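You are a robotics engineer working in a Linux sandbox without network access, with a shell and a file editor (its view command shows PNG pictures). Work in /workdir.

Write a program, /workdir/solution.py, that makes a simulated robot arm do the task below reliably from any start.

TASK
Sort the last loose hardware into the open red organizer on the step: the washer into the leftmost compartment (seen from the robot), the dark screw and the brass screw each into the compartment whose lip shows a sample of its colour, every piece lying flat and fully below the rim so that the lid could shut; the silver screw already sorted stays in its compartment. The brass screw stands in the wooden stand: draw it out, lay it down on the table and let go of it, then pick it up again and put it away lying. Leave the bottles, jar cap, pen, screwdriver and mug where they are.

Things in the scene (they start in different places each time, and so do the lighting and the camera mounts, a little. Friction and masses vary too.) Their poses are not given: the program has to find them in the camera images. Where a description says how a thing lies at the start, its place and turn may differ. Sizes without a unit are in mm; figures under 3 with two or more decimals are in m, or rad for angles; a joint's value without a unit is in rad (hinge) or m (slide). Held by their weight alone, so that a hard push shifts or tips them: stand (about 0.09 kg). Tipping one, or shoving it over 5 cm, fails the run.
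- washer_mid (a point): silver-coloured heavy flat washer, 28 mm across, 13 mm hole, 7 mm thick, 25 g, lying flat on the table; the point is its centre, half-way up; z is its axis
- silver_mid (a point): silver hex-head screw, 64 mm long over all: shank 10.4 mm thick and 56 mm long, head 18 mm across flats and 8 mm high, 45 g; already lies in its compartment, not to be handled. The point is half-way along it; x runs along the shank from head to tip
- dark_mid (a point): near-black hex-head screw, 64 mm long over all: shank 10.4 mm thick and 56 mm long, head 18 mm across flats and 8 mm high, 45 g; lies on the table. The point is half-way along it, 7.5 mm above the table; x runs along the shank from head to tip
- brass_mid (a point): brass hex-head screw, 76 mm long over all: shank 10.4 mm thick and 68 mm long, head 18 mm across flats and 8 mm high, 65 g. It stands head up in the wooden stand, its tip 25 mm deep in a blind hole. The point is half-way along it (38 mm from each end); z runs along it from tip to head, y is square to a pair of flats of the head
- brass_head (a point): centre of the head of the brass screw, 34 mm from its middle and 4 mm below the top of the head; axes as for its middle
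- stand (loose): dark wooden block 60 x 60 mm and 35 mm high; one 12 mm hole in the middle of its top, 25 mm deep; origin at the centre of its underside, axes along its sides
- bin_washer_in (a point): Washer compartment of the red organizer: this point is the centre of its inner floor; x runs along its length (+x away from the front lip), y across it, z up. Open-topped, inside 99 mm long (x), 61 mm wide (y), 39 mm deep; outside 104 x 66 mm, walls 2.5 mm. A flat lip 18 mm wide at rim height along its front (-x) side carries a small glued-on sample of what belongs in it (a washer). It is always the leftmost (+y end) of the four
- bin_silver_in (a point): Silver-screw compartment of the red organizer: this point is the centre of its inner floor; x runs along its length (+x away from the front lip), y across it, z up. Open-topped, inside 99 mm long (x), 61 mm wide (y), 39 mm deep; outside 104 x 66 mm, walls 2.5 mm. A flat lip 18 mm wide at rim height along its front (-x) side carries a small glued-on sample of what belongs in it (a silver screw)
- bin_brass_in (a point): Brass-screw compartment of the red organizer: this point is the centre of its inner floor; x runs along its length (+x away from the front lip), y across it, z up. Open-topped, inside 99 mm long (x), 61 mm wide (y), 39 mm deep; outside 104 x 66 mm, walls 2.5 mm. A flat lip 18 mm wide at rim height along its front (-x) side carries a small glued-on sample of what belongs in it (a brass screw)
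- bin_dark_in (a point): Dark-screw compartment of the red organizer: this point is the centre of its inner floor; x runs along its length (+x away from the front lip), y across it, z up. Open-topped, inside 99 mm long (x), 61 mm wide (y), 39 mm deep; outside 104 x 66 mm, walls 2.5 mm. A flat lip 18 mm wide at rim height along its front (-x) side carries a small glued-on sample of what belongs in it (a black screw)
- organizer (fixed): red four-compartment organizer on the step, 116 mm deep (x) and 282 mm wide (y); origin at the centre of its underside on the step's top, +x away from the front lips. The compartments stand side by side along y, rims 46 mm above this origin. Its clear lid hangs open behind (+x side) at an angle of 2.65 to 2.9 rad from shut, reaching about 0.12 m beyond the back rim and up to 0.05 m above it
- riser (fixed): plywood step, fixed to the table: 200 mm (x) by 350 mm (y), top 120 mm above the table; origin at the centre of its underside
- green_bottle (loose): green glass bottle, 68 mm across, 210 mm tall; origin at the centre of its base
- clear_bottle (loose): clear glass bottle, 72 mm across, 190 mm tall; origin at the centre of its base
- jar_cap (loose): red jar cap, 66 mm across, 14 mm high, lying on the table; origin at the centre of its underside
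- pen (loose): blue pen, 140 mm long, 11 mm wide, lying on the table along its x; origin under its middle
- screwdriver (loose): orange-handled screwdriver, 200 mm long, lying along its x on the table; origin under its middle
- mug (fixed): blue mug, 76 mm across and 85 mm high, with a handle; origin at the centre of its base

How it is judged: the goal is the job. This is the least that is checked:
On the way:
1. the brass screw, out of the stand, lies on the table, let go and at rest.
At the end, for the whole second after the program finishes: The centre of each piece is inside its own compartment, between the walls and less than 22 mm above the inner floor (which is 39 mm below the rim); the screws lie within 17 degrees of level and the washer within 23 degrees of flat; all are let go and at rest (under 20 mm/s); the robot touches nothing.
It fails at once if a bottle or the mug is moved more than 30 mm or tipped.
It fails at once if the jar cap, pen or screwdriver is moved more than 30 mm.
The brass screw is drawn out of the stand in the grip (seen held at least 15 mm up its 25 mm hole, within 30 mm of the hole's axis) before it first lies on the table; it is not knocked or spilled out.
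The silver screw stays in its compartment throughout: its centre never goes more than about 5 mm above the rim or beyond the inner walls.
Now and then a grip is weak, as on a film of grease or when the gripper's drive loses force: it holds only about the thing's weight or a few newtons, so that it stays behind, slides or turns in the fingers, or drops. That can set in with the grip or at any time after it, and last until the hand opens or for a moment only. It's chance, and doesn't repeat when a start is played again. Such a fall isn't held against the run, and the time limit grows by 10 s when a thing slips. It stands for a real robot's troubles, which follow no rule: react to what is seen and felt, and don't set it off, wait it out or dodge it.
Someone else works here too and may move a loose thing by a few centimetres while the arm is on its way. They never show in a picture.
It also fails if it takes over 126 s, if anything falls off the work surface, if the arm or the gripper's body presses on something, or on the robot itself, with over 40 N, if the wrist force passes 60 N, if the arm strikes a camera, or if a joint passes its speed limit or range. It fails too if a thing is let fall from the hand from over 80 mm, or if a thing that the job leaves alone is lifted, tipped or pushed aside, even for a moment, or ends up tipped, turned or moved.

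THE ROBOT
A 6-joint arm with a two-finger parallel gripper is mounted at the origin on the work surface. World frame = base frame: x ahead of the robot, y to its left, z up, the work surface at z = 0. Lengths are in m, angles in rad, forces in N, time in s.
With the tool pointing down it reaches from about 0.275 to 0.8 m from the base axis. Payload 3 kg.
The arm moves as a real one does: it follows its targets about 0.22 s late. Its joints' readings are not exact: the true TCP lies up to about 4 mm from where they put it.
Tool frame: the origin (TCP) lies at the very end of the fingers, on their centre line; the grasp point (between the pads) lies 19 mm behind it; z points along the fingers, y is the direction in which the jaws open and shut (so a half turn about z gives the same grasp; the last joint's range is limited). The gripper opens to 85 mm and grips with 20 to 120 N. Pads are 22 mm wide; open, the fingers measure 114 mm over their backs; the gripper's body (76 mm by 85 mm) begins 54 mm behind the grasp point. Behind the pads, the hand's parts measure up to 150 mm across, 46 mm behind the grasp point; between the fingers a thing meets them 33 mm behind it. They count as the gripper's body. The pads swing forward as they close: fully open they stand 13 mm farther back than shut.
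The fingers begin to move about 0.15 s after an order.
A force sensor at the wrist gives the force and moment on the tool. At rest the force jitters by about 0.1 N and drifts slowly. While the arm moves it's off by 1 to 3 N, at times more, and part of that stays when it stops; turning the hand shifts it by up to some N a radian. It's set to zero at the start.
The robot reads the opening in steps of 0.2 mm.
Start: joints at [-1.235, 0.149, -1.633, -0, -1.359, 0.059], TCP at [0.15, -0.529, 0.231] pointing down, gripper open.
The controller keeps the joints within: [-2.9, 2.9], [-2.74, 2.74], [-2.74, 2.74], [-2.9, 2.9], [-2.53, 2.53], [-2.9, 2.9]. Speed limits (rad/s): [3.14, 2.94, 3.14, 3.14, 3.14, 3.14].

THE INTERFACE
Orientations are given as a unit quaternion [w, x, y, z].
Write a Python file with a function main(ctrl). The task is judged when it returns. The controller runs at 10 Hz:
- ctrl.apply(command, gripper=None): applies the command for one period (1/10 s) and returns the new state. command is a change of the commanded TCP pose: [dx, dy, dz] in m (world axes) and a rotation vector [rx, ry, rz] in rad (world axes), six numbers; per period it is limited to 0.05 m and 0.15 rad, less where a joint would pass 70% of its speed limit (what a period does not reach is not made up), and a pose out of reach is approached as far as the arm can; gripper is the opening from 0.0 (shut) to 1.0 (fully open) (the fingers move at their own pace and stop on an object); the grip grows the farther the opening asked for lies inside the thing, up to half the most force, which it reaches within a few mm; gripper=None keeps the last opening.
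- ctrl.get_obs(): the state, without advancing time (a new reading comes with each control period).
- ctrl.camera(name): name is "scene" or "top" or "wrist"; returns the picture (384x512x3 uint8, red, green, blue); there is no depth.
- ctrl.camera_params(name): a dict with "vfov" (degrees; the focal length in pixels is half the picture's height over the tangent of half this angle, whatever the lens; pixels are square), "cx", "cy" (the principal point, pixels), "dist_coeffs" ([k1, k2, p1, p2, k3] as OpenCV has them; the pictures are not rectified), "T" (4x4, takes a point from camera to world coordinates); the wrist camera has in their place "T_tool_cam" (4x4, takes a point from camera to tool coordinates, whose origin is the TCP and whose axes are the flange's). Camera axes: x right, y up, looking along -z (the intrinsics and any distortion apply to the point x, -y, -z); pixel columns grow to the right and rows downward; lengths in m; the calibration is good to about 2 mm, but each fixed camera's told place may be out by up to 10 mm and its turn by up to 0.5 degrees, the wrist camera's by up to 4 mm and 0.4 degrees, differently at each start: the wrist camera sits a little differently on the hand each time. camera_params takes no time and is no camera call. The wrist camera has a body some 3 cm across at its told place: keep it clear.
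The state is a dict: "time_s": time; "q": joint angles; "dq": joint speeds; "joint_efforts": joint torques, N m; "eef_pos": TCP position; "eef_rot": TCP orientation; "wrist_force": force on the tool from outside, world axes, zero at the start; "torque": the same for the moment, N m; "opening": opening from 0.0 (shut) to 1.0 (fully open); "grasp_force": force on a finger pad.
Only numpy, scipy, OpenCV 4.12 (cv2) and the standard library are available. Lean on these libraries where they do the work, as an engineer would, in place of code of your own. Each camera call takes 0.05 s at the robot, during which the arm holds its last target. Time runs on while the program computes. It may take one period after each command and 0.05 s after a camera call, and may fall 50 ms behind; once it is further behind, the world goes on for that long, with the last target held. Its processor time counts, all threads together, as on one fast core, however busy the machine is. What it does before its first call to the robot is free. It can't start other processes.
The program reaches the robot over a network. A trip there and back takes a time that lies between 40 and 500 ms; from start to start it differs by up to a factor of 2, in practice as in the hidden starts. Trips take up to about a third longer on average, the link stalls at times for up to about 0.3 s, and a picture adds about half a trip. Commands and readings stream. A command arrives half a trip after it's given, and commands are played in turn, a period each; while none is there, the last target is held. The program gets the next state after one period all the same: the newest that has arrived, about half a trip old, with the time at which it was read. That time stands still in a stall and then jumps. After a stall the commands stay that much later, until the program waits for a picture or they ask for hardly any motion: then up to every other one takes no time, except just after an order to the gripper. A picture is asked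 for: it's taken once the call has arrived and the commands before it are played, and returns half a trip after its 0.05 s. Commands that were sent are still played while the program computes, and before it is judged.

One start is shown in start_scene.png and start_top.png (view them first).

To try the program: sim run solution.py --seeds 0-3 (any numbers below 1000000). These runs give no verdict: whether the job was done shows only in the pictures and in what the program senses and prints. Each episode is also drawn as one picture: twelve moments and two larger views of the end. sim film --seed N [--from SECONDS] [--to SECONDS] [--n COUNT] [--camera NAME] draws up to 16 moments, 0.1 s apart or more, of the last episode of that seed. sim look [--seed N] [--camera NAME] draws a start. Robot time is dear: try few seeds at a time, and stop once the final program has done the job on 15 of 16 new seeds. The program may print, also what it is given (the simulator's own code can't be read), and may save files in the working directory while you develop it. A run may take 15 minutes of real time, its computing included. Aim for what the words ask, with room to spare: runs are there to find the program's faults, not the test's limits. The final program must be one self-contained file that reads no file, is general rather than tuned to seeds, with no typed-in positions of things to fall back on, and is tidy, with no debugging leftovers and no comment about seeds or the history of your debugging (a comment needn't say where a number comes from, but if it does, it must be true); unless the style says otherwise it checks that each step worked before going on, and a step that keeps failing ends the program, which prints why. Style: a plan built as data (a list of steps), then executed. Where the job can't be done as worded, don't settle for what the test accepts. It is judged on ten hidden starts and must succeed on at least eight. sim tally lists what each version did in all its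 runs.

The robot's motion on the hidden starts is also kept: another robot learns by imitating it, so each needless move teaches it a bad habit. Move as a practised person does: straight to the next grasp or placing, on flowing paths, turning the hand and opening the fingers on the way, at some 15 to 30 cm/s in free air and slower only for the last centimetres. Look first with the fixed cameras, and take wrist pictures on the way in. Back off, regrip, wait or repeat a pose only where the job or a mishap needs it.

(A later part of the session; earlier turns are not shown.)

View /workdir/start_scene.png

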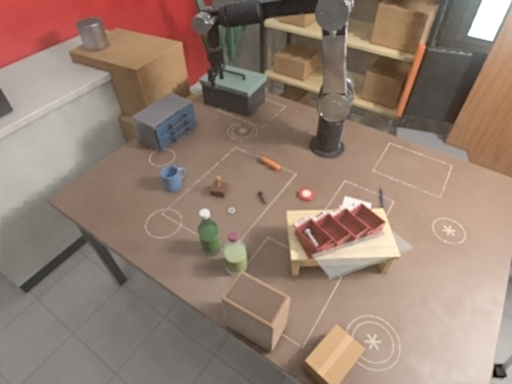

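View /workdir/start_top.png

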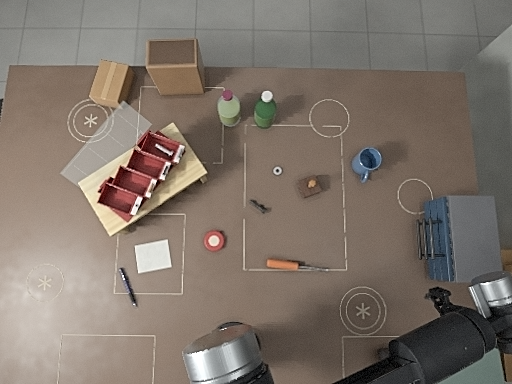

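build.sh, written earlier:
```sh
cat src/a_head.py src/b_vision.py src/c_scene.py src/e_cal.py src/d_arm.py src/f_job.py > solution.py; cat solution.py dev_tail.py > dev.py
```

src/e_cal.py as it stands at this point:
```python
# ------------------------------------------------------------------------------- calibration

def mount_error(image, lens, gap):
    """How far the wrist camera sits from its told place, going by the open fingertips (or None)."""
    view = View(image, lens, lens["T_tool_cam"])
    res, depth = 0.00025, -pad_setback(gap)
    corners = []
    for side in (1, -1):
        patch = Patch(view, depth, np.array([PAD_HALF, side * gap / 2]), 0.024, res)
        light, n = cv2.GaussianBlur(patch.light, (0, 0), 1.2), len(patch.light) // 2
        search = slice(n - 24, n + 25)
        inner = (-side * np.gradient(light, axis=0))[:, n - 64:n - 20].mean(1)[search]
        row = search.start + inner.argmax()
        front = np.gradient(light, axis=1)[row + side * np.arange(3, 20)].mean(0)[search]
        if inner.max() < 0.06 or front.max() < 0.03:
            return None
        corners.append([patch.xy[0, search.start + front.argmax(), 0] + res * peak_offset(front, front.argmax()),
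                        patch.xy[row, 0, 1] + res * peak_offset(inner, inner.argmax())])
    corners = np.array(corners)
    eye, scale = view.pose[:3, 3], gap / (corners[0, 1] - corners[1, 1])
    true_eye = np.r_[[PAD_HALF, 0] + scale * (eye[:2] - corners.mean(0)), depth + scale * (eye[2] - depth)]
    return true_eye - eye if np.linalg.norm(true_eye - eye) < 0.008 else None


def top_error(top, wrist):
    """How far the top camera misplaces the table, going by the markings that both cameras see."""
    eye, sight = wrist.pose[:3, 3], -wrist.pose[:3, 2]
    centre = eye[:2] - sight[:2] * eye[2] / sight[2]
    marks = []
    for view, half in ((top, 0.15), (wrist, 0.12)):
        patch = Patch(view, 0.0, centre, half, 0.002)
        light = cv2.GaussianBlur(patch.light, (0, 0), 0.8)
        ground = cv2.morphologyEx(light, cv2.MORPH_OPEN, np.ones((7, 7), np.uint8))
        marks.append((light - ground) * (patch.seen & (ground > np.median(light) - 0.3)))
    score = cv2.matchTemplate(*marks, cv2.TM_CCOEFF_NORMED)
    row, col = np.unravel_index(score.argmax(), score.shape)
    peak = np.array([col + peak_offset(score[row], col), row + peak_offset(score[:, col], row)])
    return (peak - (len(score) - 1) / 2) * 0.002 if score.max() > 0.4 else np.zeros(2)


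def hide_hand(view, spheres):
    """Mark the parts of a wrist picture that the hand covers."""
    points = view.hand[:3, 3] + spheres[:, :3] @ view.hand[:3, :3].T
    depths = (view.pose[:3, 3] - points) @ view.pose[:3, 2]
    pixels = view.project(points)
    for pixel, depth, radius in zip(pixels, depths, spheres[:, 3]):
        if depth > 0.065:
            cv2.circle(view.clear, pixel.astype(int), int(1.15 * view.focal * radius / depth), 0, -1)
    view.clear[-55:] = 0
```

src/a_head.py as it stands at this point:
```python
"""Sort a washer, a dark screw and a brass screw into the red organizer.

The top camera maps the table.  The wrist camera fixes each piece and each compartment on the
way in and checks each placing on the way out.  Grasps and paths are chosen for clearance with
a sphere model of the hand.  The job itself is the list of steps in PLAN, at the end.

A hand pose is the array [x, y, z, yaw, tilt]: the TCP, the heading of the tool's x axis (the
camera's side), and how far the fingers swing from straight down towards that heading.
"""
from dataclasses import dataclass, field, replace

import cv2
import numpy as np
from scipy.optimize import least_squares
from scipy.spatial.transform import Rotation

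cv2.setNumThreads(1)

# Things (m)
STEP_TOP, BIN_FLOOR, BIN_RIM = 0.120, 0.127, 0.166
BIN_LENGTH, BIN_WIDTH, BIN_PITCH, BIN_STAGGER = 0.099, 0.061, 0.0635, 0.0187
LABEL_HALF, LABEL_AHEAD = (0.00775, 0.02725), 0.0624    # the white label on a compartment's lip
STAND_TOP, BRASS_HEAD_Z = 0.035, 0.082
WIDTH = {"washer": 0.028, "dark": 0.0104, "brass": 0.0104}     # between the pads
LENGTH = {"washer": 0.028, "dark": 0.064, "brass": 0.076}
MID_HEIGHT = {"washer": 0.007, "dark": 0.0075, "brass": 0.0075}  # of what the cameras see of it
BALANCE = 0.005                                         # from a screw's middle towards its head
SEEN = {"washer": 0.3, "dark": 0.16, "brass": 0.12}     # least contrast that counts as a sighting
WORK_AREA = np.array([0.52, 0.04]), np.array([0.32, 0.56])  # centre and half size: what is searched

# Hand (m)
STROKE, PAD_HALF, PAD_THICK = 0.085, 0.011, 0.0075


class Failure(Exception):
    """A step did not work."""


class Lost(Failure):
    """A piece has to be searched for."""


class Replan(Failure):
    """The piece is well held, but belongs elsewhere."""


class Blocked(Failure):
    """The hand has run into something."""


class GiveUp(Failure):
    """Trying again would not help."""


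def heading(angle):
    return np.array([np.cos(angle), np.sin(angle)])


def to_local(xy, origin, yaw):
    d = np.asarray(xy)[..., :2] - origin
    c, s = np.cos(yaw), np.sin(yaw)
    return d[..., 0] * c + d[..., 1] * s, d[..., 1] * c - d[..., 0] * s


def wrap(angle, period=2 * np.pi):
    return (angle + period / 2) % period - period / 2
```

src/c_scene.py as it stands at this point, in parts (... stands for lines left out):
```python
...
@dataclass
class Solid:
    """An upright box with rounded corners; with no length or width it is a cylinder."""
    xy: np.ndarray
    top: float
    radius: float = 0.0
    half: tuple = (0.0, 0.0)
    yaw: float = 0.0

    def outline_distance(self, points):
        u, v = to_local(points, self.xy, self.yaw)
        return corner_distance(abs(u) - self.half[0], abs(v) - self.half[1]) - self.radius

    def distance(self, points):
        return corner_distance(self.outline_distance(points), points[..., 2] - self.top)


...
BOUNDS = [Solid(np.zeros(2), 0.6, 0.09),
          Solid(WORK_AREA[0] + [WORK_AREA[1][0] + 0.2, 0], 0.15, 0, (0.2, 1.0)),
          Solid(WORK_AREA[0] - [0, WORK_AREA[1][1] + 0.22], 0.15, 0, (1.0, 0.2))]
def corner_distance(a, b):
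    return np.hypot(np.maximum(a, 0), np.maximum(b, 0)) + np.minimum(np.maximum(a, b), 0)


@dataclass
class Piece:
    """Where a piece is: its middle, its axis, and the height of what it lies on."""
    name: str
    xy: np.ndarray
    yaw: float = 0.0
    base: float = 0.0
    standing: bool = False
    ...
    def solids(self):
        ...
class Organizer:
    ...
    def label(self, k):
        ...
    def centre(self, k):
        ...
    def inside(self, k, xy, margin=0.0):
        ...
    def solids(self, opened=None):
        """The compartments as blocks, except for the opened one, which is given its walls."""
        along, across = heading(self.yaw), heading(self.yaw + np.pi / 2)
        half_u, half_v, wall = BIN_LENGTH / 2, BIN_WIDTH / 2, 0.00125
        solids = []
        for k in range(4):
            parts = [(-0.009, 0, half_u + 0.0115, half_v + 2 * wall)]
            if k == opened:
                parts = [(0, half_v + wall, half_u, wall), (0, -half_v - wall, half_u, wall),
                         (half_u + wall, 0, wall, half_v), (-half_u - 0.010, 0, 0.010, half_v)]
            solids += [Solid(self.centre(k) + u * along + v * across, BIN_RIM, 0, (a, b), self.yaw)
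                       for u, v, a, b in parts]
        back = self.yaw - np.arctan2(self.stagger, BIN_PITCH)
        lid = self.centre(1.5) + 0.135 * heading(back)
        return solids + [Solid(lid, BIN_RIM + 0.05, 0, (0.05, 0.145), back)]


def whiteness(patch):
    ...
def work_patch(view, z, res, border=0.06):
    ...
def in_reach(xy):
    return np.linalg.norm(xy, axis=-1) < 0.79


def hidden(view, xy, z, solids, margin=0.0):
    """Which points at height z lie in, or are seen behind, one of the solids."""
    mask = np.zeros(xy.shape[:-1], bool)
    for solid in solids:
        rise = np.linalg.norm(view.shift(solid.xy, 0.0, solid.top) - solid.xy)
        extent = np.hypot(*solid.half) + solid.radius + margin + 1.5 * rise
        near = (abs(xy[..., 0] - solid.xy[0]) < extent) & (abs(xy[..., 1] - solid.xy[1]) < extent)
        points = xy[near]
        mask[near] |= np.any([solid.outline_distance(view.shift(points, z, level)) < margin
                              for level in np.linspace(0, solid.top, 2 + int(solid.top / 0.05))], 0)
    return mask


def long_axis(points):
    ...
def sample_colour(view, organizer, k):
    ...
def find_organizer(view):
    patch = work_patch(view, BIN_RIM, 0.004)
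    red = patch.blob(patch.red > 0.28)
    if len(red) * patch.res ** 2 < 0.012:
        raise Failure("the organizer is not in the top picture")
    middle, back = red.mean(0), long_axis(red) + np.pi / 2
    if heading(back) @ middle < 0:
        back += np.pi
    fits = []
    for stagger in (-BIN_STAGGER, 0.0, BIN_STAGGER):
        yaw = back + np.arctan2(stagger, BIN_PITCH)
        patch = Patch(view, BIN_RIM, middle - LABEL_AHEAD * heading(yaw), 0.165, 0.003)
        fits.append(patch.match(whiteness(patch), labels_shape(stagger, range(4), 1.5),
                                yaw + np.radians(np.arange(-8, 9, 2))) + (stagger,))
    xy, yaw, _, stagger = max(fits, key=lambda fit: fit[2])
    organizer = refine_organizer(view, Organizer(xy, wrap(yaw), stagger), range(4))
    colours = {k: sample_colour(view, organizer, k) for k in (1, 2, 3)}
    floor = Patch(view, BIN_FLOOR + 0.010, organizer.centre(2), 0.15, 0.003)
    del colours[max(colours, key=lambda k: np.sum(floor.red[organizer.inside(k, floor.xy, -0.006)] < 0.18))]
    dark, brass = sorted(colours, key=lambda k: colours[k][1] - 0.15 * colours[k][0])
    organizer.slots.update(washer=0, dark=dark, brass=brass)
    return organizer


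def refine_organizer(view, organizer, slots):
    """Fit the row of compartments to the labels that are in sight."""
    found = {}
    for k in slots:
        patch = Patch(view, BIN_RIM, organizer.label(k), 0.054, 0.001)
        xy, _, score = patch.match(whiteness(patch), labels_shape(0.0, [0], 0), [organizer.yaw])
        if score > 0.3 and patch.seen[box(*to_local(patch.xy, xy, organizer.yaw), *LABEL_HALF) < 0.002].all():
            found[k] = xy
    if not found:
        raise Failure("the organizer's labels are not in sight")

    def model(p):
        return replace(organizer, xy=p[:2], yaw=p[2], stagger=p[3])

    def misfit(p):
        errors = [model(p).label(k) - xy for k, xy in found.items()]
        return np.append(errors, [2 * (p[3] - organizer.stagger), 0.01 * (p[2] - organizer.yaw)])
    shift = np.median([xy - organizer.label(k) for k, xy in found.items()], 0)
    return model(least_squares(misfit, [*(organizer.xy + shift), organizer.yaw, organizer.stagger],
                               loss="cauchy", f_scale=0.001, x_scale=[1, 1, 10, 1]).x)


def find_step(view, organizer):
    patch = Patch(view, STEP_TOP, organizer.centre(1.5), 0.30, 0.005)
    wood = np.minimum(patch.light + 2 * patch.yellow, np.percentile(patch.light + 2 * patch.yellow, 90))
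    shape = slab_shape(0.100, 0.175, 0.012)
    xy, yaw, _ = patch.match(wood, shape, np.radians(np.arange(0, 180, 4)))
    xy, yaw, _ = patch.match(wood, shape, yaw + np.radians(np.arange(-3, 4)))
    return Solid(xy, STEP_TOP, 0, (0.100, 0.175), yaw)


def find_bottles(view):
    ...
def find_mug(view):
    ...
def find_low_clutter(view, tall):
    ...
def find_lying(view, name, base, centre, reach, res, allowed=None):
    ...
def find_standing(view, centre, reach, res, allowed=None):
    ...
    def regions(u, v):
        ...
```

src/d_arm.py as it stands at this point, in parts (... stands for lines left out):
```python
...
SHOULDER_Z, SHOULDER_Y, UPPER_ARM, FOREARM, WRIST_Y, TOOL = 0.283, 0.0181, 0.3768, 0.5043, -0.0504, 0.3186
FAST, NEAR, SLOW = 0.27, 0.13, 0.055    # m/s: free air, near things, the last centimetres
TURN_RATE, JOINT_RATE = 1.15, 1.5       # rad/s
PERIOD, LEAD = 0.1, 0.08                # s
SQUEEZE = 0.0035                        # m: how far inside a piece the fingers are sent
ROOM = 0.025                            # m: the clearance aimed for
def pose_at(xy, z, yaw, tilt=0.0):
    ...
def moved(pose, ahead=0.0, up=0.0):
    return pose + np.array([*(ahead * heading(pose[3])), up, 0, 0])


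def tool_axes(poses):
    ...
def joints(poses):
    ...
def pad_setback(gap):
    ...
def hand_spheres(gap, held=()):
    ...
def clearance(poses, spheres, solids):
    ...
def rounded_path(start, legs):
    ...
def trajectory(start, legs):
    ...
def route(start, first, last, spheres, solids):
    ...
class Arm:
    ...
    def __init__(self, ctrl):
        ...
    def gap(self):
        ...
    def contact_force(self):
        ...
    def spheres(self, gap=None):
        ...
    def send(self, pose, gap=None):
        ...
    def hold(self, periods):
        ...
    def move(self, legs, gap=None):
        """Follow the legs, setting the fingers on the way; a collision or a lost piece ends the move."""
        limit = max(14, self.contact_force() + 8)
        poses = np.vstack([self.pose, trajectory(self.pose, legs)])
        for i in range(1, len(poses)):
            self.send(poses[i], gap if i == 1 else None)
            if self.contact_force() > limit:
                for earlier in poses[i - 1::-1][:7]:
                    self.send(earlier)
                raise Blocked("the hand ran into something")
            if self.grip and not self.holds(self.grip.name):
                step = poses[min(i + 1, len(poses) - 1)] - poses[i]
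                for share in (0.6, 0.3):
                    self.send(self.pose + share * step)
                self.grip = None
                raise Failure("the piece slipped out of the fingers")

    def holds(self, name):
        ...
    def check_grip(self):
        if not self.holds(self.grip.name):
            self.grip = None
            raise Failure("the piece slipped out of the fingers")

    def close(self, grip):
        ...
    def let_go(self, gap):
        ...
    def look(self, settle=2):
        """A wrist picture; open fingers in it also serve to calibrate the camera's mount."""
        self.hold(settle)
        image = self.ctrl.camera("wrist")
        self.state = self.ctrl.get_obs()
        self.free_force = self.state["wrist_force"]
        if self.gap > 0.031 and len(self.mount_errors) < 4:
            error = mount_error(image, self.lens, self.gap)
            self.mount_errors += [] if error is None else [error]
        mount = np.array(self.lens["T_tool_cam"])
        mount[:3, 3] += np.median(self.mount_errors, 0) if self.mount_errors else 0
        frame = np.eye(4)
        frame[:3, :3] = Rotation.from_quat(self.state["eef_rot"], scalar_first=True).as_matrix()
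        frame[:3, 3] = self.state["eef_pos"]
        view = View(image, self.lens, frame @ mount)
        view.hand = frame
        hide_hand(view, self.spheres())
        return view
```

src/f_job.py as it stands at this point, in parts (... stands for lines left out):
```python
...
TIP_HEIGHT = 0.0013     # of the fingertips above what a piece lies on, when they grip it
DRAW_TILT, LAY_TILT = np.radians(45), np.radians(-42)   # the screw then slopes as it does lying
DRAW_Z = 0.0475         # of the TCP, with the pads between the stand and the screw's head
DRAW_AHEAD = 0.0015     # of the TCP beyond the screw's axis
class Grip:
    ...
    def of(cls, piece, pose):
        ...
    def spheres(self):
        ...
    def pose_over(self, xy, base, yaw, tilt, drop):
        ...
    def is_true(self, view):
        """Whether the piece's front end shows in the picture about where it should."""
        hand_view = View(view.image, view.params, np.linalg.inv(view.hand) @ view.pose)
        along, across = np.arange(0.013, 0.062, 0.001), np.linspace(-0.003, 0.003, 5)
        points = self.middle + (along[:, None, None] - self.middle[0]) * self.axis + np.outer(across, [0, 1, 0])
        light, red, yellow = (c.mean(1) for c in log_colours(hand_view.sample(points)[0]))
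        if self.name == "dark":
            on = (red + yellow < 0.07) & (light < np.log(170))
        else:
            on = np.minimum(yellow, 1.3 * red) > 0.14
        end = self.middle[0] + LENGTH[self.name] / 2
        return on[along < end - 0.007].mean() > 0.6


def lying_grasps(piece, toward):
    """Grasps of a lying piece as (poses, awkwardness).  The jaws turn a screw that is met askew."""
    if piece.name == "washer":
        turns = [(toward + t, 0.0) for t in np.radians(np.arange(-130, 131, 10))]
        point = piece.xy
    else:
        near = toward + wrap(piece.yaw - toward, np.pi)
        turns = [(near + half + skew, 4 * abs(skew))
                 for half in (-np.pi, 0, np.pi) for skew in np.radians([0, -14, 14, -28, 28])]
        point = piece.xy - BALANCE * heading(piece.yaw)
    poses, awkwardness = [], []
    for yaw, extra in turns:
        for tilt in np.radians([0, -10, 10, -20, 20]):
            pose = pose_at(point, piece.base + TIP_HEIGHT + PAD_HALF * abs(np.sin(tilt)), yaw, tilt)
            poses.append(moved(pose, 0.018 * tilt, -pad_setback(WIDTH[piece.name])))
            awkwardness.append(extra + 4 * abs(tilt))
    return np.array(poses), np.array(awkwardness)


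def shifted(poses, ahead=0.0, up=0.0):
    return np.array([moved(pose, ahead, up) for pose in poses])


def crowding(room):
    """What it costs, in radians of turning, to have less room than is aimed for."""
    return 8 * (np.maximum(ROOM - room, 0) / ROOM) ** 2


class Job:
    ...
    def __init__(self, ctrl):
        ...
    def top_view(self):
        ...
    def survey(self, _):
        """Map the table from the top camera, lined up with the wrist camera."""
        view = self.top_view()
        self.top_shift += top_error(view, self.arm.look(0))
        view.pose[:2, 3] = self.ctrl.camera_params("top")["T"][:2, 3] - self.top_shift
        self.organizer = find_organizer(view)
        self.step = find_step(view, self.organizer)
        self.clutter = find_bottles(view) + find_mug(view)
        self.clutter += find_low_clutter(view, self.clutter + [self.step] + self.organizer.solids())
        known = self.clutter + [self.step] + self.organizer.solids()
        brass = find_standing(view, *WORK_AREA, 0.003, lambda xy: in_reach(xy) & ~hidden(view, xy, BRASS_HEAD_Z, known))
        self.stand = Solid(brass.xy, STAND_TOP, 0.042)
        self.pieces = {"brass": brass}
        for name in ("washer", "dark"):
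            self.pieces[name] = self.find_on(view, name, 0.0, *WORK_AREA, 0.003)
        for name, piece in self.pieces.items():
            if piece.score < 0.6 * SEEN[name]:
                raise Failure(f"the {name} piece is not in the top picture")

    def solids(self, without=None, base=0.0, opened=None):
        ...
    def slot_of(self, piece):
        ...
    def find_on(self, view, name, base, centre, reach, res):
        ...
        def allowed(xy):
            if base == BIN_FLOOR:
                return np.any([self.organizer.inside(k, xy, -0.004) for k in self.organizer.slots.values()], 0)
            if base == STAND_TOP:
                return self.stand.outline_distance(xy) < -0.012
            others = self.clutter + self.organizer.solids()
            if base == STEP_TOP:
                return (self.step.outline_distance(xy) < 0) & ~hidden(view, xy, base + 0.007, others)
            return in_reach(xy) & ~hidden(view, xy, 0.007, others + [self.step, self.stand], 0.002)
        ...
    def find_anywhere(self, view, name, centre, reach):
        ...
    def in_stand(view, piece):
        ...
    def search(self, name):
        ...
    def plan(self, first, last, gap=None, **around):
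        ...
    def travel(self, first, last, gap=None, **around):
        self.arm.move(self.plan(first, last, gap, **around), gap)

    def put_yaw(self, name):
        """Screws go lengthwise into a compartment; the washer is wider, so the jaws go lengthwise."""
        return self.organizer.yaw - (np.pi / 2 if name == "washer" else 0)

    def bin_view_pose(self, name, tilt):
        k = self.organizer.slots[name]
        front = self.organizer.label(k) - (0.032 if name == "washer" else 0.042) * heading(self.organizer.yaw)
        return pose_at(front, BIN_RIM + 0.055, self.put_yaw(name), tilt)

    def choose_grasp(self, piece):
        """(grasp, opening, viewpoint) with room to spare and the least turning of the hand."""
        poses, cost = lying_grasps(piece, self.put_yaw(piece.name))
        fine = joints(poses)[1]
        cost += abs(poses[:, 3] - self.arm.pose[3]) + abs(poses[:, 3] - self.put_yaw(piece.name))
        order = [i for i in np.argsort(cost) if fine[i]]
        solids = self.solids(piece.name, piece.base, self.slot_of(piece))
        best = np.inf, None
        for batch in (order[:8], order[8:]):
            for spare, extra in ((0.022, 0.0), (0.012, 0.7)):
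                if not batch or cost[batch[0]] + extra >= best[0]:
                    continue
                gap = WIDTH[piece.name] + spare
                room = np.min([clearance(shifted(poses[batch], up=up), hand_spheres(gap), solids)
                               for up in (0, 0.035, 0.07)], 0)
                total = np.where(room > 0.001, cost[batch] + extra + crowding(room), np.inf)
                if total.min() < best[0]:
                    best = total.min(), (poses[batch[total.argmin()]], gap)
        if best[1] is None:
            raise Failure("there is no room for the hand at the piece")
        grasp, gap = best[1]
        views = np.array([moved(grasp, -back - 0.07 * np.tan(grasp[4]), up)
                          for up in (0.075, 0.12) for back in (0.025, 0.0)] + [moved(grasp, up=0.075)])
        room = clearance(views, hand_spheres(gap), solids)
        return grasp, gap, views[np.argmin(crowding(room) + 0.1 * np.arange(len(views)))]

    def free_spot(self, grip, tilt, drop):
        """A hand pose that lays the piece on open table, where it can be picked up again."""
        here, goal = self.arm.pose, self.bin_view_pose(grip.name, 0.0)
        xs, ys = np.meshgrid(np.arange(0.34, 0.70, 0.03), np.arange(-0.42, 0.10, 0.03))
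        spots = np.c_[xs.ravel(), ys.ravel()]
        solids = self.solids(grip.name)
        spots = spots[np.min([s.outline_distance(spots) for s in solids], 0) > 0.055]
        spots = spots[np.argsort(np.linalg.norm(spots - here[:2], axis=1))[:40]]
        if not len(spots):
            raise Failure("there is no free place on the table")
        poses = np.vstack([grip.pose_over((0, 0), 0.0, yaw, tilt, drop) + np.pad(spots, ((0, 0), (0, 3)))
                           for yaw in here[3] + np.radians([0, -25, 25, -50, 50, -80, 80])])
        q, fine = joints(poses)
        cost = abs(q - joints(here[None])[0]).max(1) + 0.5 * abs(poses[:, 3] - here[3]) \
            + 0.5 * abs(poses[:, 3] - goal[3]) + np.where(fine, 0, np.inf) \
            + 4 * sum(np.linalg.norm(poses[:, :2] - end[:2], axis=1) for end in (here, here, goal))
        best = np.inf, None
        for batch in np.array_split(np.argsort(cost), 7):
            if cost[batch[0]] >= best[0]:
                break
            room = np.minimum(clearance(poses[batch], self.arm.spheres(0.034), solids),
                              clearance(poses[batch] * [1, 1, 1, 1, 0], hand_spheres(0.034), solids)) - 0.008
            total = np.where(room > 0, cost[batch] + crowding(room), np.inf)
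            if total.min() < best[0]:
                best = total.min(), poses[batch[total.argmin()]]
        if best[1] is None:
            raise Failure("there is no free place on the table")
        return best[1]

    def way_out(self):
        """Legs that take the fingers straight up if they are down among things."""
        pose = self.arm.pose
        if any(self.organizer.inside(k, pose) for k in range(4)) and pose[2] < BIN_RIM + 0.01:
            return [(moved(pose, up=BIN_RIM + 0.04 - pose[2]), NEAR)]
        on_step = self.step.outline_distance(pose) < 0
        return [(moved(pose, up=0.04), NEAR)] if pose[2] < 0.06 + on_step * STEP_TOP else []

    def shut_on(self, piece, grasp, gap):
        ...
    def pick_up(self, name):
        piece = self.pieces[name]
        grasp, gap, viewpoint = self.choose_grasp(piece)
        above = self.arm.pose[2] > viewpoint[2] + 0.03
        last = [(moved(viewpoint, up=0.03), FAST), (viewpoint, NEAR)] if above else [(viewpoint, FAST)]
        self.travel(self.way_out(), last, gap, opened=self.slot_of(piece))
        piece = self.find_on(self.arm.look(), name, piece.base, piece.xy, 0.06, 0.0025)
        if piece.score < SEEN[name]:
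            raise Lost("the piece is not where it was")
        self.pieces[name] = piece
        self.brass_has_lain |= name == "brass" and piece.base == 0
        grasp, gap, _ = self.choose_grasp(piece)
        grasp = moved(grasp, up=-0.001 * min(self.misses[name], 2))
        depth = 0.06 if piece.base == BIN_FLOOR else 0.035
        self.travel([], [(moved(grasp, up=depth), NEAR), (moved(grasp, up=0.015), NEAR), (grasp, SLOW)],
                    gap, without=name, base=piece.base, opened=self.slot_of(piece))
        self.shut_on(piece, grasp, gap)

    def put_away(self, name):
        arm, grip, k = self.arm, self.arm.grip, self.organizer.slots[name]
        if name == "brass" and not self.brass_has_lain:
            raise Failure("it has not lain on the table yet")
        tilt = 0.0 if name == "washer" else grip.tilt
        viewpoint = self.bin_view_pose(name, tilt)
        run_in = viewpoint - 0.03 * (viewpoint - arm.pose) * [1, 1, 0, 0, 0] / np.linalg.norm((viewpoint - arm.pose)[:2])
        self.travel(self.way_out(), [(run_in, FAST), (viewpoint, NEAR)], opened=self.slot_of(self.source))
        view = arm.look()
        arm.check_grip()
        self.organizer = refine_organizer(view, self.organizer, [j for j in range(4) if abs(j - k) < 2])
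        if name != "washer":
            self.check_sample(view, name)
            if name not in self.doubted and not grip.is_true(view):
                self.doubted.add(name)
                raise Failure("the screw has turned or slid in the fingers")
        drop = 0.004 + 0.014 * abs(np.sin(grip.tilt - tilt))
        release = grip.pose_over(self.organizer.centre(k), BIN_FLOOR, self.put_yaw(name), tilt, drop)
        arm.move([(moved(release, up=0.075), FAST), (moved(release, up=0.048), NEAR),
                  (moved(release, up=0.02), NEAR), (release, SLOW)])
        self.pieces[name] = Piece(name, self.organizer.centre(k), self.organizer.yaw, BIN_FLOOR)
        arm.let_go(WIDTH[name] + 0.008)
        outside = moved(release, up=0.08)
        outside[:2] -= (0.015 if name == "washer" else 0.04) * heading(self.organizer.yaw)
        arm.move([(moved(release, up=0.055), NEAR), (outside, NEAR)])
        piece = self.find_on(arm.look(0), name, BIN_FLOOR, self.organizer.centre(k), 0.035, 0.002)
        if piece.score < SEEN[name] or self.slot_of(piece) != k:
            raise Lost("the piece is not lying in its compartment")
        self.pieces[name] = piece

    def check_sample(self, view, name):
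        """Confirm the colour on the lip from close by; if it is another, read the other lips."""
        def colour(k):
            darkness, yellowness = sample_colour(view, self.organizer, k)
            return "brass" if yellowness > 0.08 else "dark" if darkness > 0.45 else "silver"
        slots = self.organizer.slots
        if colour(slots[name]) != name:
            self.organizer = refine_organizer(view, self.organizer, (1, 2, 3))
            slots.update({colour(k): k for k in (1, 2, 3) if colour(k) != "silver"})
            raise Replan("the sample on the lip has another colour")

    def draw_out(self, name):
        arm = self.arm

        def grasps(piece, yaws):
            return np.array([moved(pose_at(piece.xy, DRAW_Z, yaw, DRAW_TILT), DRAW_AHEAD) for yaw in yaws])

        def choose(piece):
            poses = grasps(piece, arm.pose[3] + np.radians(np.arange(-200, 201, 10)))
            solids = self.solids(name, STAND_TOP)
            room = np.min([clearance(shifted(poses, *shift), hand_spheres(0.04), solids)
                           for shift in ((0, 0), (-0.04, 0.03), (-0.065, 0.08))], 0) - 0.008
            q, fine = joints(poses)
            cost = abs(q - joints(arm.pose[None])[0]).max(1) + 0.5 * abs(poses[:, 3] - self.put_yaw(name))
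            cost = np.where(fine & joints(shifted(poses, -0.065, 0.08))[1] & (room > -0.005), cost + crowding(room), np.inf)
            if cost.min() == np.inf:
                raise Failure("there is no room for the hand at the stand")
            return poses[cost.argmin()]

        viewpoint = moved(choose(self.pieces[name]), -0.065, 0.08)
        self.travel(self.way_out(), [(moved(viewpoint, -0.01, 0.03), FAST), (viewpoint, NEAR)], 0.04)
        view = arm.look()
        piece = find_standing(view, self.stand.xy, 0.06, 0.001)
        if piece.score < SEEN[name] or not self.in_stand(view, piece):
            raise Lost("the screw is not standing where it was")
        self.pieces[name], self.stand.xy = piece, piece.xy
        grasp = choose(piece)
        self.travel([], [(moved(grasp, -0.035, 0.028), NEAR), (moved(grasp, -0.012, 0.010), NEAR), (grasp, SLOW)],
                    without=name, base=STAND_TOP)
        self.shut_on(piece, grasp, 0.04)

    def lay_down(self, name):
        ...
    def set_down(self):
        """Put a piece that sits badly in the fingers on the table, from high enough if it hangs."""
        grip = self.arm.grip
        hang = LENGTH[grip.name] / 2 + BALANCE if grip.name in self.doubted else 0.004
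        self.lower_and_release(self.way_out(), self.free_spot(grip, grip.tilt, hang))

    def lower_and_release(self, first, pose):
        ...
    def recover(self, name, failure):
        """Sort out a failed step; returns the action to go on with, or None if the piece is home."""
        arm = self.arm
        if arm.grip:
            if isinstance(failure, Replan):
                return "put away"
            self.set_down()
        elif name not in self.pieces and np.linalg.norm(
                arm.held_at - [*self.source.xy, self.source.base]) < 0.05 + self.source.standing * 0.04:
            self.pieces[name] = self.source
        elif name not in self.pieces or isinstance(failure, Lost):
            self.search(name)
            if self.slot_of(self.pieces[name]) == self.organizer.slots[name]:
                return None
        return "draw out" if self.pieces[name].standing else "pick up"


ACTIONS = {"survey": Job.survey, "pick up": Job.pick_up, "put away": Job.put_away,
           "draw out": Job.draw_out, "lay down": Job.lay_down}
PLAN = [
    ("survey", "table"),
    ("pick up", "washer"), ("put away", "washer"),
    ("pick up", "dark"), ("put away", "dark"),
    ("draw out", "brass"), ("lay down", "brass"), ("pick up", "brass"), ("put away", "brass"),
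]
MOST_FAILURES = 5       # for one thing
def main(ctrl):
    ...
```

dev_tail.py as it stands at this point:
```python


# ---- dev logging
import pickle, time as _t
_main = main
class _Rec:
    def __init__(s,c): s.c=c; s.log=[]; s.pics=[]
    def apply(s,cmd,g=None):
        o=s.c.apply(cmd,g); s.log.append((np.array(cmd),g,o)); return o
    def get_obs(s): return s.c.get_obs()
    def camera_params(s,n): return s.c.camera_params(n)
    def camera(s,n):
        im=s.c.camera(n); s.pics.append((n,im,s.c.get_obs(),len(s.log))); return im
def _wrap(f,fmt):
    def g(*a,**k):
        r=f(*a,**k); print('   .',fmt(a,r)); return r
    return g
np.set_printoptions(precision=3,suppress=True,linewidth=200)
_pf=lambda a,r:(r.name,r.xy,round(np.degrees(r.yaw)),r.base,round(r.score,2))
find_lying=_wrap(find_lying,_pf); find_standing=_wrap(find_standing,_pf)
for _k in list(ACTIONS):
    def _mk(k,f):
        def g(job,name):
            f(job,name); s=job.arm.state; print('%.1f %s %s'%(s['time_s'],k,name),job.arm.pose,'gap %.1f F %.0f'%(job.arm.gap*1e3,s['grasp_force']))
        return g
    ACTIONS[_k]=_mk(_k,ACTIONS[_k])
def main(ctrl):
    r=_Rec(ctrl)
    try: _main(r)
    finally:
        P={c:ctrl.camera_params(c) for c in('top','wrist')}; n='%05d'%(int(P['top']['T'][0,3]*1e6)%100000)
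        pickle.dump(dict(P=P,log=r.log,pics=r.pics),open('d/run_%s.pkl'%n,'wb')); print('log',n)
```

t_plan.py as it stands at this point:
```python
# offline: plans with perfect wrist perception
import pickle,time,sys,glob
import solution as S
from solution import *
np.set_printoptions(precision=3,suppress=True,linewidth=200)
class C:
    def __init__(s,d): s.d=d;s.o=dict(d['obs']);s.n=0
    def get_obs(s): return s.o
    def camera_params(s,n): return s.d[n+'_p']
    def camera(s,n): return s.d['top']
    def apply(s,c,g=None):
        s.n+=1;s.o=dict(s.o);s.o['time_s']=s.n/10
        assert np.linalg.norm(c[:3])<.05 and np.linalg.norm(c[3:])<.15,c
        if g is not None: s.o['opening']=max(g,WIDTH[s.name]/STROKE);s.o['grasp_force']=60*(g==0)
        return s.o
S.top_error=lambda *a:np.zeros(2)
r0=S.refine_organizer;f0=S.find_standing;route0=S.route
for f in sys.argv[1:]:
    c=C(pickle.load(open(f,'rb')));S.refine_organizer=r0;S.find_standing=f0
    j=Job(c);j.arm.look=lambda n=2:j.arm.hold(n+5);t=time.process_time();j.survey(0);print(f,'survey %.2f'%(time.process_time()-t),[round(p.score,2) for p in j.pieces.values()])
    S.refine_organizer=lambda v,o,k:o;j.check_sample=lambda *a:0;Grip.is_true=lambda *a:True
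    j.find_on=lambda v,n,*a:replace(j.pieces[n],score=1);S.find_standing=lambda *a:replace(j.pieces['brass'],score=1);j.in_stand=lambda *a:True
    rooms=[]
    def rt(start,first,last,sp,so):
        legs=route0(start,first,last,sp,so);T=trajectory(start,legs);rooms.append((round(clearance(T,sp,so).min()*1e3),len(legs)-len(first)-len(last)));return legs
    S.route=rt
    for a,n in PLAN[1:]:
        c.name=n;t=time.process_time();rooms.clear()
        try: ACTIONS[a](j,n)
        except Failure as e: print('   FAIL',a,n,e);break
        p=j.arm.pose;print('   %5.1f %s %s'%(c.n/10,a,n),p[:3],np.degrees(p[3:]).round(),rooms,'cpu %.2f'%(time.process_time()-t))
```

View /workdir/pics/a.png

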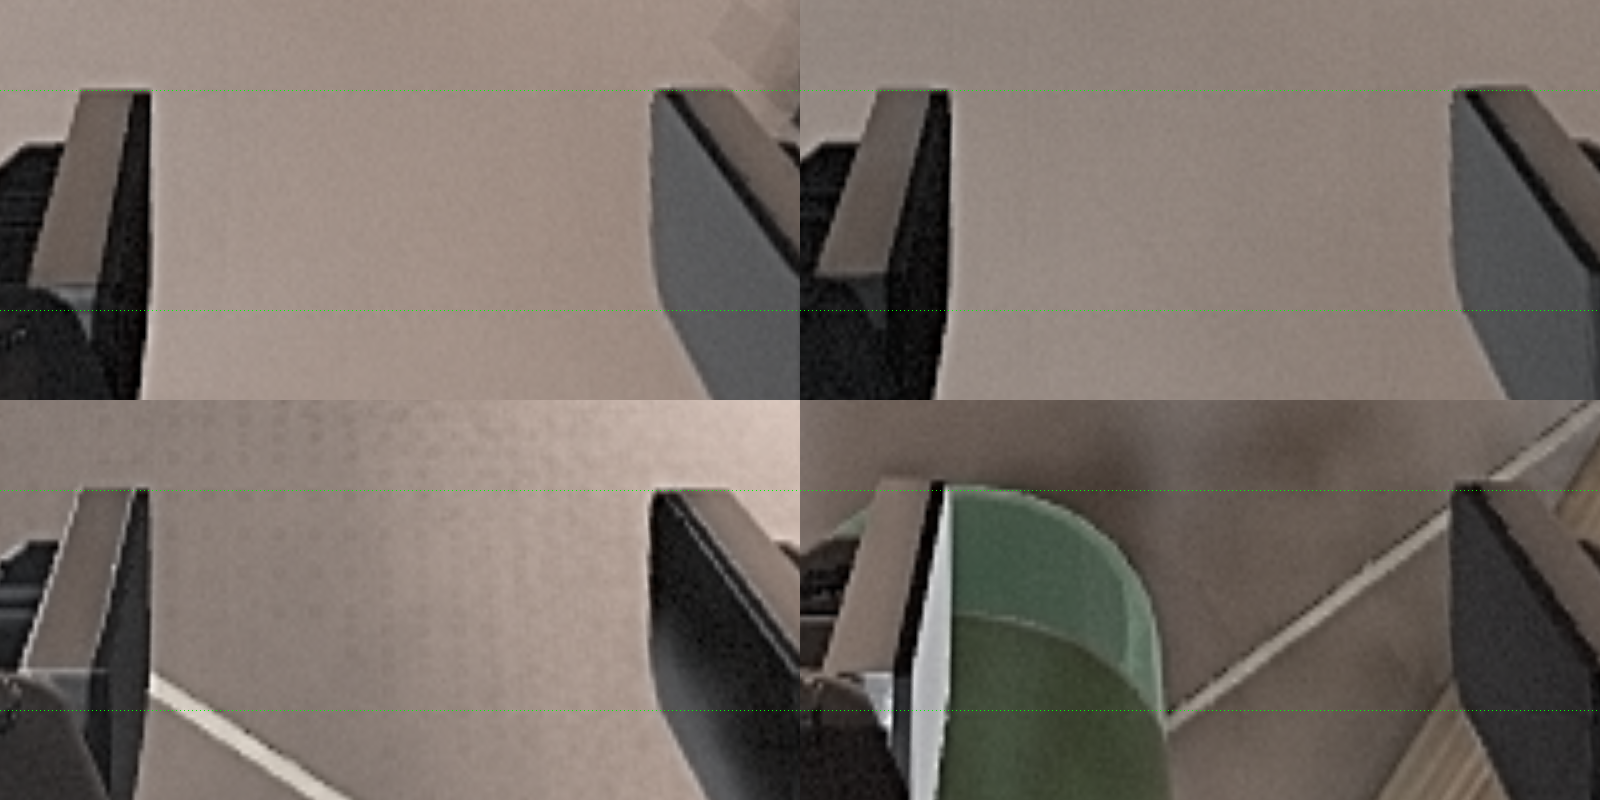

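```bash
cd /workdir; python3 - <<'E'
def sub(f,*pairs):
    s=open(f).read()
    for a,b in pairs:
        assert s.count(a)==1,(f,a,s.count(a)); s=s.replace(a,b)
    open(f,'w').write(s)
sub('src/e_cal.py',("np.arange(3, 20)","np.arange(3, 9)"),
 ("    res, depth = 0.00025, -pad_setback(gap)\n","    res, depth = 0.00025, -pad_setback(gap)\n    edge = PAD_HALF - 0.001     # where the rounded tip's front corner appears\n"),
 ("np.array([PAD_HALF, side * gap / 2])","np.array([edge, side * gap / 2])"),("np.r_[[PAD_HALF, 0] +","np.r_[[edge, 0] +"),
 ("n - 64:n - 20","n - 56:n - 20"))
sub('src/a_head.py',('''class Replan(Failure):
    """The piece is well held, but belongs elsewhere."""


''',''),("np.array([0.52, 0.04]), np.array([0.32, 0.56])","np.array([0.48, 0.04]), np.array([0.36, 0.56])"),
("STROKE, PAD_HALF, PAD_THICK = 0.085, 0.011, 0.0075","STROKE, PAD_HALF = 0.085, 0.011"))
sub('src/c_scene.py',("    yaw: float = 0.0\n\n    def outline_distance","    yaw: float = 0.0\n    bottom: float = 0.0\n\n    def outline_distance"),
 ("        return corner_distance(self.outline_distance(points), points[..., 2] - self.top)","        z = points[..., 2]\n        return corner_distance(self.outline_distance(points), np.maximum(z - self.top, self.bottom - z))"),
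 ("np.linspace(0, solid.top, 2 + int(solid.top / 0.05))","np.linspace(solid.bottom, solid.top, 2 + int(solid.top / 0.05))"),
 ("BIN_RIM, 0, (a, b), self.yaw)\n","BIN_RIM, 0, (a, b), self.yaw, STEP_TOP)\n"),
 ("(0.05, 0.145), back)]","(0.05, 0.145), back, BIN_RIM)]"),
 ("def find_step(view, organizer):\n",'def find_step(view, organizer):\n    """The step\'s board, and the two end panels that it stands on."""\n'),
 ("    return Solid(xy, STEP_TOP, 0, (0.100, 0.175), yaw)\n","""    panels = [Solid(xy + s * 0.157 * heading(yaw + np.pi / 2), 0.1, 0, (0.100, 0.018), yaw) for s in (1, -1)]
    return Solid(xy, STEP_TOP, 0, (0.100, 0.175), yaw, 0.095), panels
"""),
 ("    return np.linalg.norm(xy, axis=-1) < 0.79","    return (np.linalg.norm(xy, axis=-1) < 0.79) & (xy[..., 0] > 0.12)"),
 ('''def refine_organizer(view, organizer, slots):
    """Fit the row of compartments to the labels that are in sight."""
    found = {}
    for k in slots:''','''def find_labels(view, organizer, slots):
    """The middles of those labels that are wholly in sight."""
    found = {}
    for k in slots:'''),
 ('''    if not found:
        raise Failure("the organizer's labels are not in sight")

''','''    return found


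def refine_organizer(organizer, found):
    """Fit the row of compartments to some of its labels."""
    if not found:
        return organizer

'''),
 ("    organizer = refine_organizer(view, Organizer(xy, wrap(yaw), stagger), range(4))\n","    organizer = Organizer(xy, wrap(yaw), stagger)\n    organizer = refine_organizer(organizer, find_labels(view, organizer, range(4)))\n"),
)
sub('src/d_arm.py',('''    return pose + np.array([*(ahead * heading(pose[3])), up, 0, 0])
''','''    """A pose, or an array of them, shifted along its heading and upwards."""
    pose = np.array(pose, float)
    pose[..., 0] += ahead * np.cos(pose[..., 3])
    pose[..., 1] += ahead * np.sin(pose[..., 3])
    pose[..., 2] += up
    return pose


def backed(pose, distance):
    """A pose drawn back along the fingers."""
    return moved(pose, -distance * np.sin(pose[..., 4]), distance * np.cos(pose[..., 4]))
'''),
('''        if not self.holds(self.grip.name):
            self.grip = None
            raise''','''        if self.grip and not self.holds(self.grip.name):
            self.grip = None
            raise'''),
('''        view.hand = frame
''','''        view.hand = frame
        self.check_grip()
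'''))

s=open('src/f_job.py').read()
a=s.index("def lying_grasps");b=s.index("def crowding")
s=s[:a]+'''def lying_grasps(piece, toward):
    """Grasps of a lying piece as (poses, awkwardness).

    The plain one is from straight above at the balance point.  For tight places the hand may
    lean, take a screw nearer one end, or meet it askew, in which case the jaws turn it.
    """
    tilts = np.radians([0, -10, 10, -20, 20, -32, 32, -44, 44])
    if piece.name == "washer":
        turn, tilt = (a.ravel() for a in np.meshgrid(np.radians(np.arange(-170, 171, 10)), tilts))
        yaw, skew, along, balance = toward + turn, 0 * turn, 0 * turn, 0.0
    else:
        end = LENGTH[piece.name] / 2
        half, skew, tilt, along = (a.ravel() for a in np.meshgrid(
            [-np.pi, 0, np.pi], np.radians([0, -14, 14, -28, 28]), tilts, [-BALANCE, 0.012, end - 0.012, 0.005 - end]))
        yaw, balance = toward + wrap(piece.yaw - toward, np.pi) + half + skew, -BALANCE
    z = piece.base + TIP_HEIGHT + 0.009 * abs(np.sin(tilt)) - pad_setback(WIDTH[piece.name])
    poses = np.c_[piece.xy + np.outer(along, heading(piece.yaw)), z, yaw, tilt]
    steep = abs(tilt) > STEEPEST_PUT
    return moved(poses, 0.011 * np.sin(tilt)), 4 * (abs(skew) + abs(tilt)) + 2 * steep + 150 * abs(along - balance)


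'''+s[b:]
a=s.index("    def bin_view_pose");b=s.index("    def free_spot")
s=s[:a]+'''    def choose_grasp(self, piece):
        """(grasp, opening, viewpoint) with room to spare and the least turning of the hand."""
        poses, cost = lying_grasps(piece, self.put_yaw(piece.name))
        cost += abs(poses[:, 3] - self.arm.pose[3]) + abs(poses[:, 3] - self.put_yaw(piece.name))
        solids = self.solids(piece.name, piece.base, self.slot_of(piece))
        best = np.inf, None
        for batch in np.split(np.argsort(cost), [8, 40, 120, 280]):
            for spare, extra in ((0.022, 0.0), (0.013, 0.7)):
                if cost[batch[0]] + extra >= best[0]:
                    continue
                gap = WIDTH[piece.name] + spare
                stages = [backed(poses[batch], distance) for distance in (0, 0.035, 0.075)]
                room = np.min([clearance(stage, hand_spheres(gap), solids) for stage in stages], 0)
                fine = joints(stages[0])[1] & joints(stages[-1])[1] & (room > 0.001)
                total = np.where(fine, cost[batch] + extra + crowding(room), np.inf)
                if total.min() < best[0]:
                    best = total.min(), (poses[batch[total.argmin()]], gap)
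        if best[1] is None:
            raise GiveUp("there is no room for the hand at the piece")
        grasp, gap = best[1]
        views = np.array([moved(backed(grasp, distance), -back) for distance in (0.075, 0.12) for back in (0.025, 0)])
        cost = crowding(clearance(views, hand_spheres(gap), solids)) + 10 * ~joints(views)[1]
        return grasp, gap, views[np.argmin(cost + 0.1 * np.arange(len(views)))]

'''+s[b:]
a=s.index("    def put_away");b=s.index("    def draw_out")
s=s[:a]+'''    def put_away(self, name):
        arm, grip, k = self.arm, self.arm.grip, self.organizer.slots[name]
        if name == "brass" and not self.brass_has_lain:
            raise Failure("it has not lain on the table yet")
        if abs(grip.tilt) > STEEPEST_PUT:
            raise Failure("this grip does not fit into the compartment")
        tilt = 0.0 if name == "washer" else grip.tilt
        drop = 0.004 + 0.014 * abs(np.sin(grip.tilt - tilt))

        def over(height, forward=0.0):
            xy = self.organizer.centre(k) - forward * heading(self.organizer.yaw)
            return grip.pose_over(xy, BIN_FLOOR, self.put_yaw(name), tilt, drop + height)

        # In over the compartment's own lip, so that the piece never passes above another one.
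        self.travel(self.way_out(), [(over(0.08, 0.085), FAST), (over(0.08, 0.03), FAST), (over(0.075), NEAR)],
                    opened=self.slot_of(self.source))
        if name == "washer":
            self.read_labels(arm.look())
        elif name not in self.doubted and not grip.is_true(arm.look(0)):
            self.doubted.add(name)
            raise Failure("the screw has turned or slid in the fingers")
        arm.move([(over(0.05), NEAR), (over(0.02), NEAR), (over(0.0), SLOW)])
        self.pieces[name] = Piece(name, self.organizer.centre(k), self.organizer.yaw, BIN_FLOOR)
        arm.let_go(WIDTH[name] + 0.008)
        outside = moved(over(0.10), 0.045) if name == "washer" else over(0.08, 0.04)
        arm.move([(over(0.06), NEAR), (outside, NEAR)])
        view = arm.look(2 if name == "washer" else 0)
        if name == "washer":
            self.read_labels(view)
        piece = self.find_on(view, name, BIN_FLOOR, self.organizer.centre(k), 0.035, 0.002)
        if piece.score < SEEN[name] or self.slot_of(piece) != k:
            raise Lost("the piece is not lying in its compartment")
        self.pieces[name] = piece

    def read_labels(self, view):
        """Fix the organizer's place from close by, and confirm the colours of the samples in sight."""
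        labels = find_labels(view, self.organizer, (1, 2))
        self.organizer = refine_organizer(self.organizer, labels)
        self.labels_read = max(self.labels_read, len(labels))
        slots = self.organizer.slots
        for k in labels:
            darkness, yellowness = sample_colour(view, self.organizer, k)
            colour = "brass" if yellowness > 0.08 else "dark" if darkness > 0.5 else "silver"
            other = next(name for name in slots if slots[name] == k)
            slots[colour], slots[other] = k, slots[colour]

'''.replace("        self.labels_read = max(self.labels_read, len(labels))\n","")+s[b:]
open('src/f_job.py','w').write(s)
sub('src/f_job.py',
("DRAW_Z = ","STEEPEST_PUT = np.radians(21)                           # lean of a hand that fits a compartment\nDRAW_Z = "),
("        self.step = find_step(view, self.organizer)\n        self.clutter = find_bottles(view) + find_mug(view)\n","        self.step, self.clutter = find_step(view, self.organizer)\n        self.clutter += find_bottles(view) + find_mug(view)\n"),
("for k in self.organizer.slots.values()], 0)","for kind, k in self.organizer.slots.items()\n                               if kind != \"silver\"], 0)"),
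("        here, goal = self.arm.pose, self.bin_view_pose(grip.name, 0.0)\n","        here = self.arm.pose\n        goal = pose_at(self.organizer.label(self.organizer.slots[grip.name]), BIN_RIM, self.put_yaw(grip.name))\n"),
("return [(moved(pose, up=0.04), NEAR)] if pose[2]","return [(backed(pose, 0.045), NEAR)] if pose[2]"),
('''        depth = 0.06 if piece.base == BIN_FLOOR else 0.035
        self.travel([], [(moved(grasp, up=depth), NEAR), (moved(grasp, up=0.015), NEAR), (grasp, SLOW)],''','''        depth = 0.06 if piece.base == BIN_FLOOR else 0.04
        self.travel([], [(backed(grasp, depth), NEAR), (backed(grasp, 0.015), NEAR), (grasp, SLOW)],'''),
("clearance(shifted(poses, *shift),","clearance(moved(poses, *shift),"),("joints(shifted(poses,","joints(moved(poses,"),
('''            if isinstance(failure, Replan):
                return "put away"
''',''),
("        return on[along < end - 0.007].mean() > 0.6","        return end < 0.022 or on[along < end - 0.007].mean() > 0.6"),
("self.lower_and_release(self.way_out(), self.free_spot(grip, grip.tilt, hang))","self.lower_and_release(self.way_out(), self.free_spot(grip, grip.tilt, hang))"),
("        hang = LENGTH[grip.name] / 2 + BALANCE if grip.name in self.doubted else 0.004\n","        hang = LENGTH[grip.name] / 2 if grip.name in self.doubted else 0.002\n"),
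)
sub('src/c_scene.py',('''    del colours[max(colours, key=lambda k: np.sum(floor.red[organizer.inside(k, floor.xy, -0.006)] < 0.18))]
    dark, brass = sorted(colours, key=lambda k: colours[k][1] - 0.15 * colours[k][0])
''','''    silver = max(colours, key=lambda k: np.sum(floor.red[organizer.inside(k, floor.xy, -0.006)] < 0.18))
    dark, brass = sorted(set(colours) - {silver}, key=lambda k: colours[k][1] - 0.15 * colours[k][0])
'''),("update(washer=0, dark","update(washer=0, silver=silver, dark"))
s=open('dev_tail.py').read()
s=s.replace("for _k in list(ACTIONS):","find_labels=_wrap(find_labels,lambda a,r:({k:((v-a[1].label(k))*1e3).round(1) for k,v in r.items()},a[1].slots))\nsample_colour=_wrap(sample_colour,lambda a,r:(a[2],np.array(r))) \nfor _k in list(ACTIONS):")
open('dev_tail.py','w').write(s)
s=open('t_plan.py').read()
s=s.replace("S.refine_organizer=lambda v,o,k:o;j.check_sample=lambda *a:0;","j.read_labels=lambda *a:0;")
open('t_plan.py','w').write(s)
E
sh build.sh; python3 t_plan.py d/seed{0..15}.pkl > /tmp/o; grep -E "survey|FAIL|Error" /tmp/o; grep -A8 -E "seed(2|11|12)\." /tmp/o
```

```text
d/seed0.pkl survey 1.19 [0.16, 0.6, 0.35]
d/seed1.pkl survey 1.02 [0.2, 0.57, 0.43]
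d/seed2.pkl survey 1.02 [0.17, 0.59, 0.34]
d/seed3.pkl survey 1.12 [0.17, 0.57, 0.36]
d/seed4.pkl survey 1.12 [0.17, 0.64, 0.35]
d/seed5.pkl survey 1.05 [0.17, 0.66, 0.32]
d/seed6.pkl survey 0.95 [0.19, 0.57, 0.2]
d/seed7.pkl survey 1.01 [0.17, 0.63, 0.42]
d/seed8.pkl survey 1.04 [0.16, 0.67, 0.34]
d/seed9.pkl survey 1.16 [0.18, 0.64, 0.3]
d/seed10.pkl survey 1.07 [0.2, 0.68, 0.28]
d/seed11.pkl survey 1.03 [0.18, 0.39, 0.3]
d/seed12.pkl survey 0.94 [0.19, 0.6, 0.4]
d/seed13.pkl survey 0.96 [0.18, 0.59, 0.33]
d/seed14.pkl survey 0.95 [0.18, 0.6, 0.41]
d/seed15.pkl survey 0.97 [0.15, 0.53, 0.34]
d/seed2.pkl survey 1.02 [0.17, 0.59, 0.34]
     5.3 pick up washer [ 0.477 -0.136  0.004] [24. 20.] [(60, 0), (22, 0)] cpu 0.14
    12.3 put away washer [0.504 0.133 0.238] [-36.   0.] [(21, 1)] cpu 0.04
    17.1 pick up dark [ 0.396 -0.327  0.001] [-48.   0.] [(33, 0), (60, 0)] cpu 0.05
    23.8 put away dark [0.486 0.08  0.212] [54.  0.] [(26, 0)] cpu 0.03
    28.9 draw out brass [ 0.553 -0.431  0.048] [ 4. 45.] [(41, 0), (35, 0)] cpu 0.06
    32.2 lay down brass [ 0.55  -0.3    0.009] [  4. -42.] [(-24, 0)] cpu 0.03
    35.9 pick up brass [ 0.555 -0.3    0.001] [4. 0.] [(7, 0), (45, 0)] cpu 0.05
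    42.1 put away brass [ 0.568 -0.024  0.212] [54.  0.] [(21, 0)] cpu 0.05
--
d/seed11.pkl survey 1.03 [0.18, 0.39, 0.3]
     5.6 pick up washer [ 0.562 -0.106  0.004] [-136.  -20.] [(22, 0), (23, 0)] cpu 0.16
    13.0 put away washer [0.489 0.22  0.238] [-36.   0.] [(22, 1)] cpu 0.06
    17.5 pick up dark [ 0.444 -0.049  0.003] [48. 10.] [(14, 0), (24, 0)] cpu 0.06
    23.7 put away dark [0.469 0.158 0.214] [54. 10.] [(25, 1)] cpu 0.04
    29.0 draw out brass [ 0.568 -0.37   0.048] [34. 45.] [(43, 0), (32, 0)] cpu 0.05
    32.3 lay down brass [ 0.61  -0.27   0.009] [ 34. -42.] [(-24, 1)] cpu 0.04
    36.0 pick up brass [ 0.614 -0.267  0.001] [34.  0.] [(7, 0), (42, 0)] cpu 0.04
    42.5 put away brass [0.555 0.06  0.212] [54.  0.] [(29, 1)] cpu 0.04
d/seed12.pkl survey 0.94 [0.19, 0.6, 0.4]
     5.5 pick up washer [ 0.434 -0.102  0.001] [-47.   0.] [(60, 0), (58, 0)] cpu 0.05
    12.2 put away washer [0.563 0.181 0.232] [-27.   0.] [(27, 0)] cpu 0.03
    16.8 pick up dark [ 0.577 -0.266  0.003] [-36.  10.] [(24, 0), (19, 0)] cpu 0.08
    23.4 put away dark [0.644 0.02  0.214] [63. 10.] [(16, 0)] cpu 0.03
    28.2 draw out brass [ 0.589 -0.349  0.048] [43. 45.] [(46, 0), (37, 0)] cpu 0.06
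    31.5 lay down brass [ 0.52  -0.24   0.009] [ 43. -42.] [(-24, 1)] cpu 0.04
    35.2 pick up brass [ 0.524 -0.237  0.001] [43.  0.] [(7, 0), (43, 0)] cpu 0.04
    41.5 put away brass [0.603 0.079 0.212] [63.  0.] [(23, 0)] cpu 0.03
```

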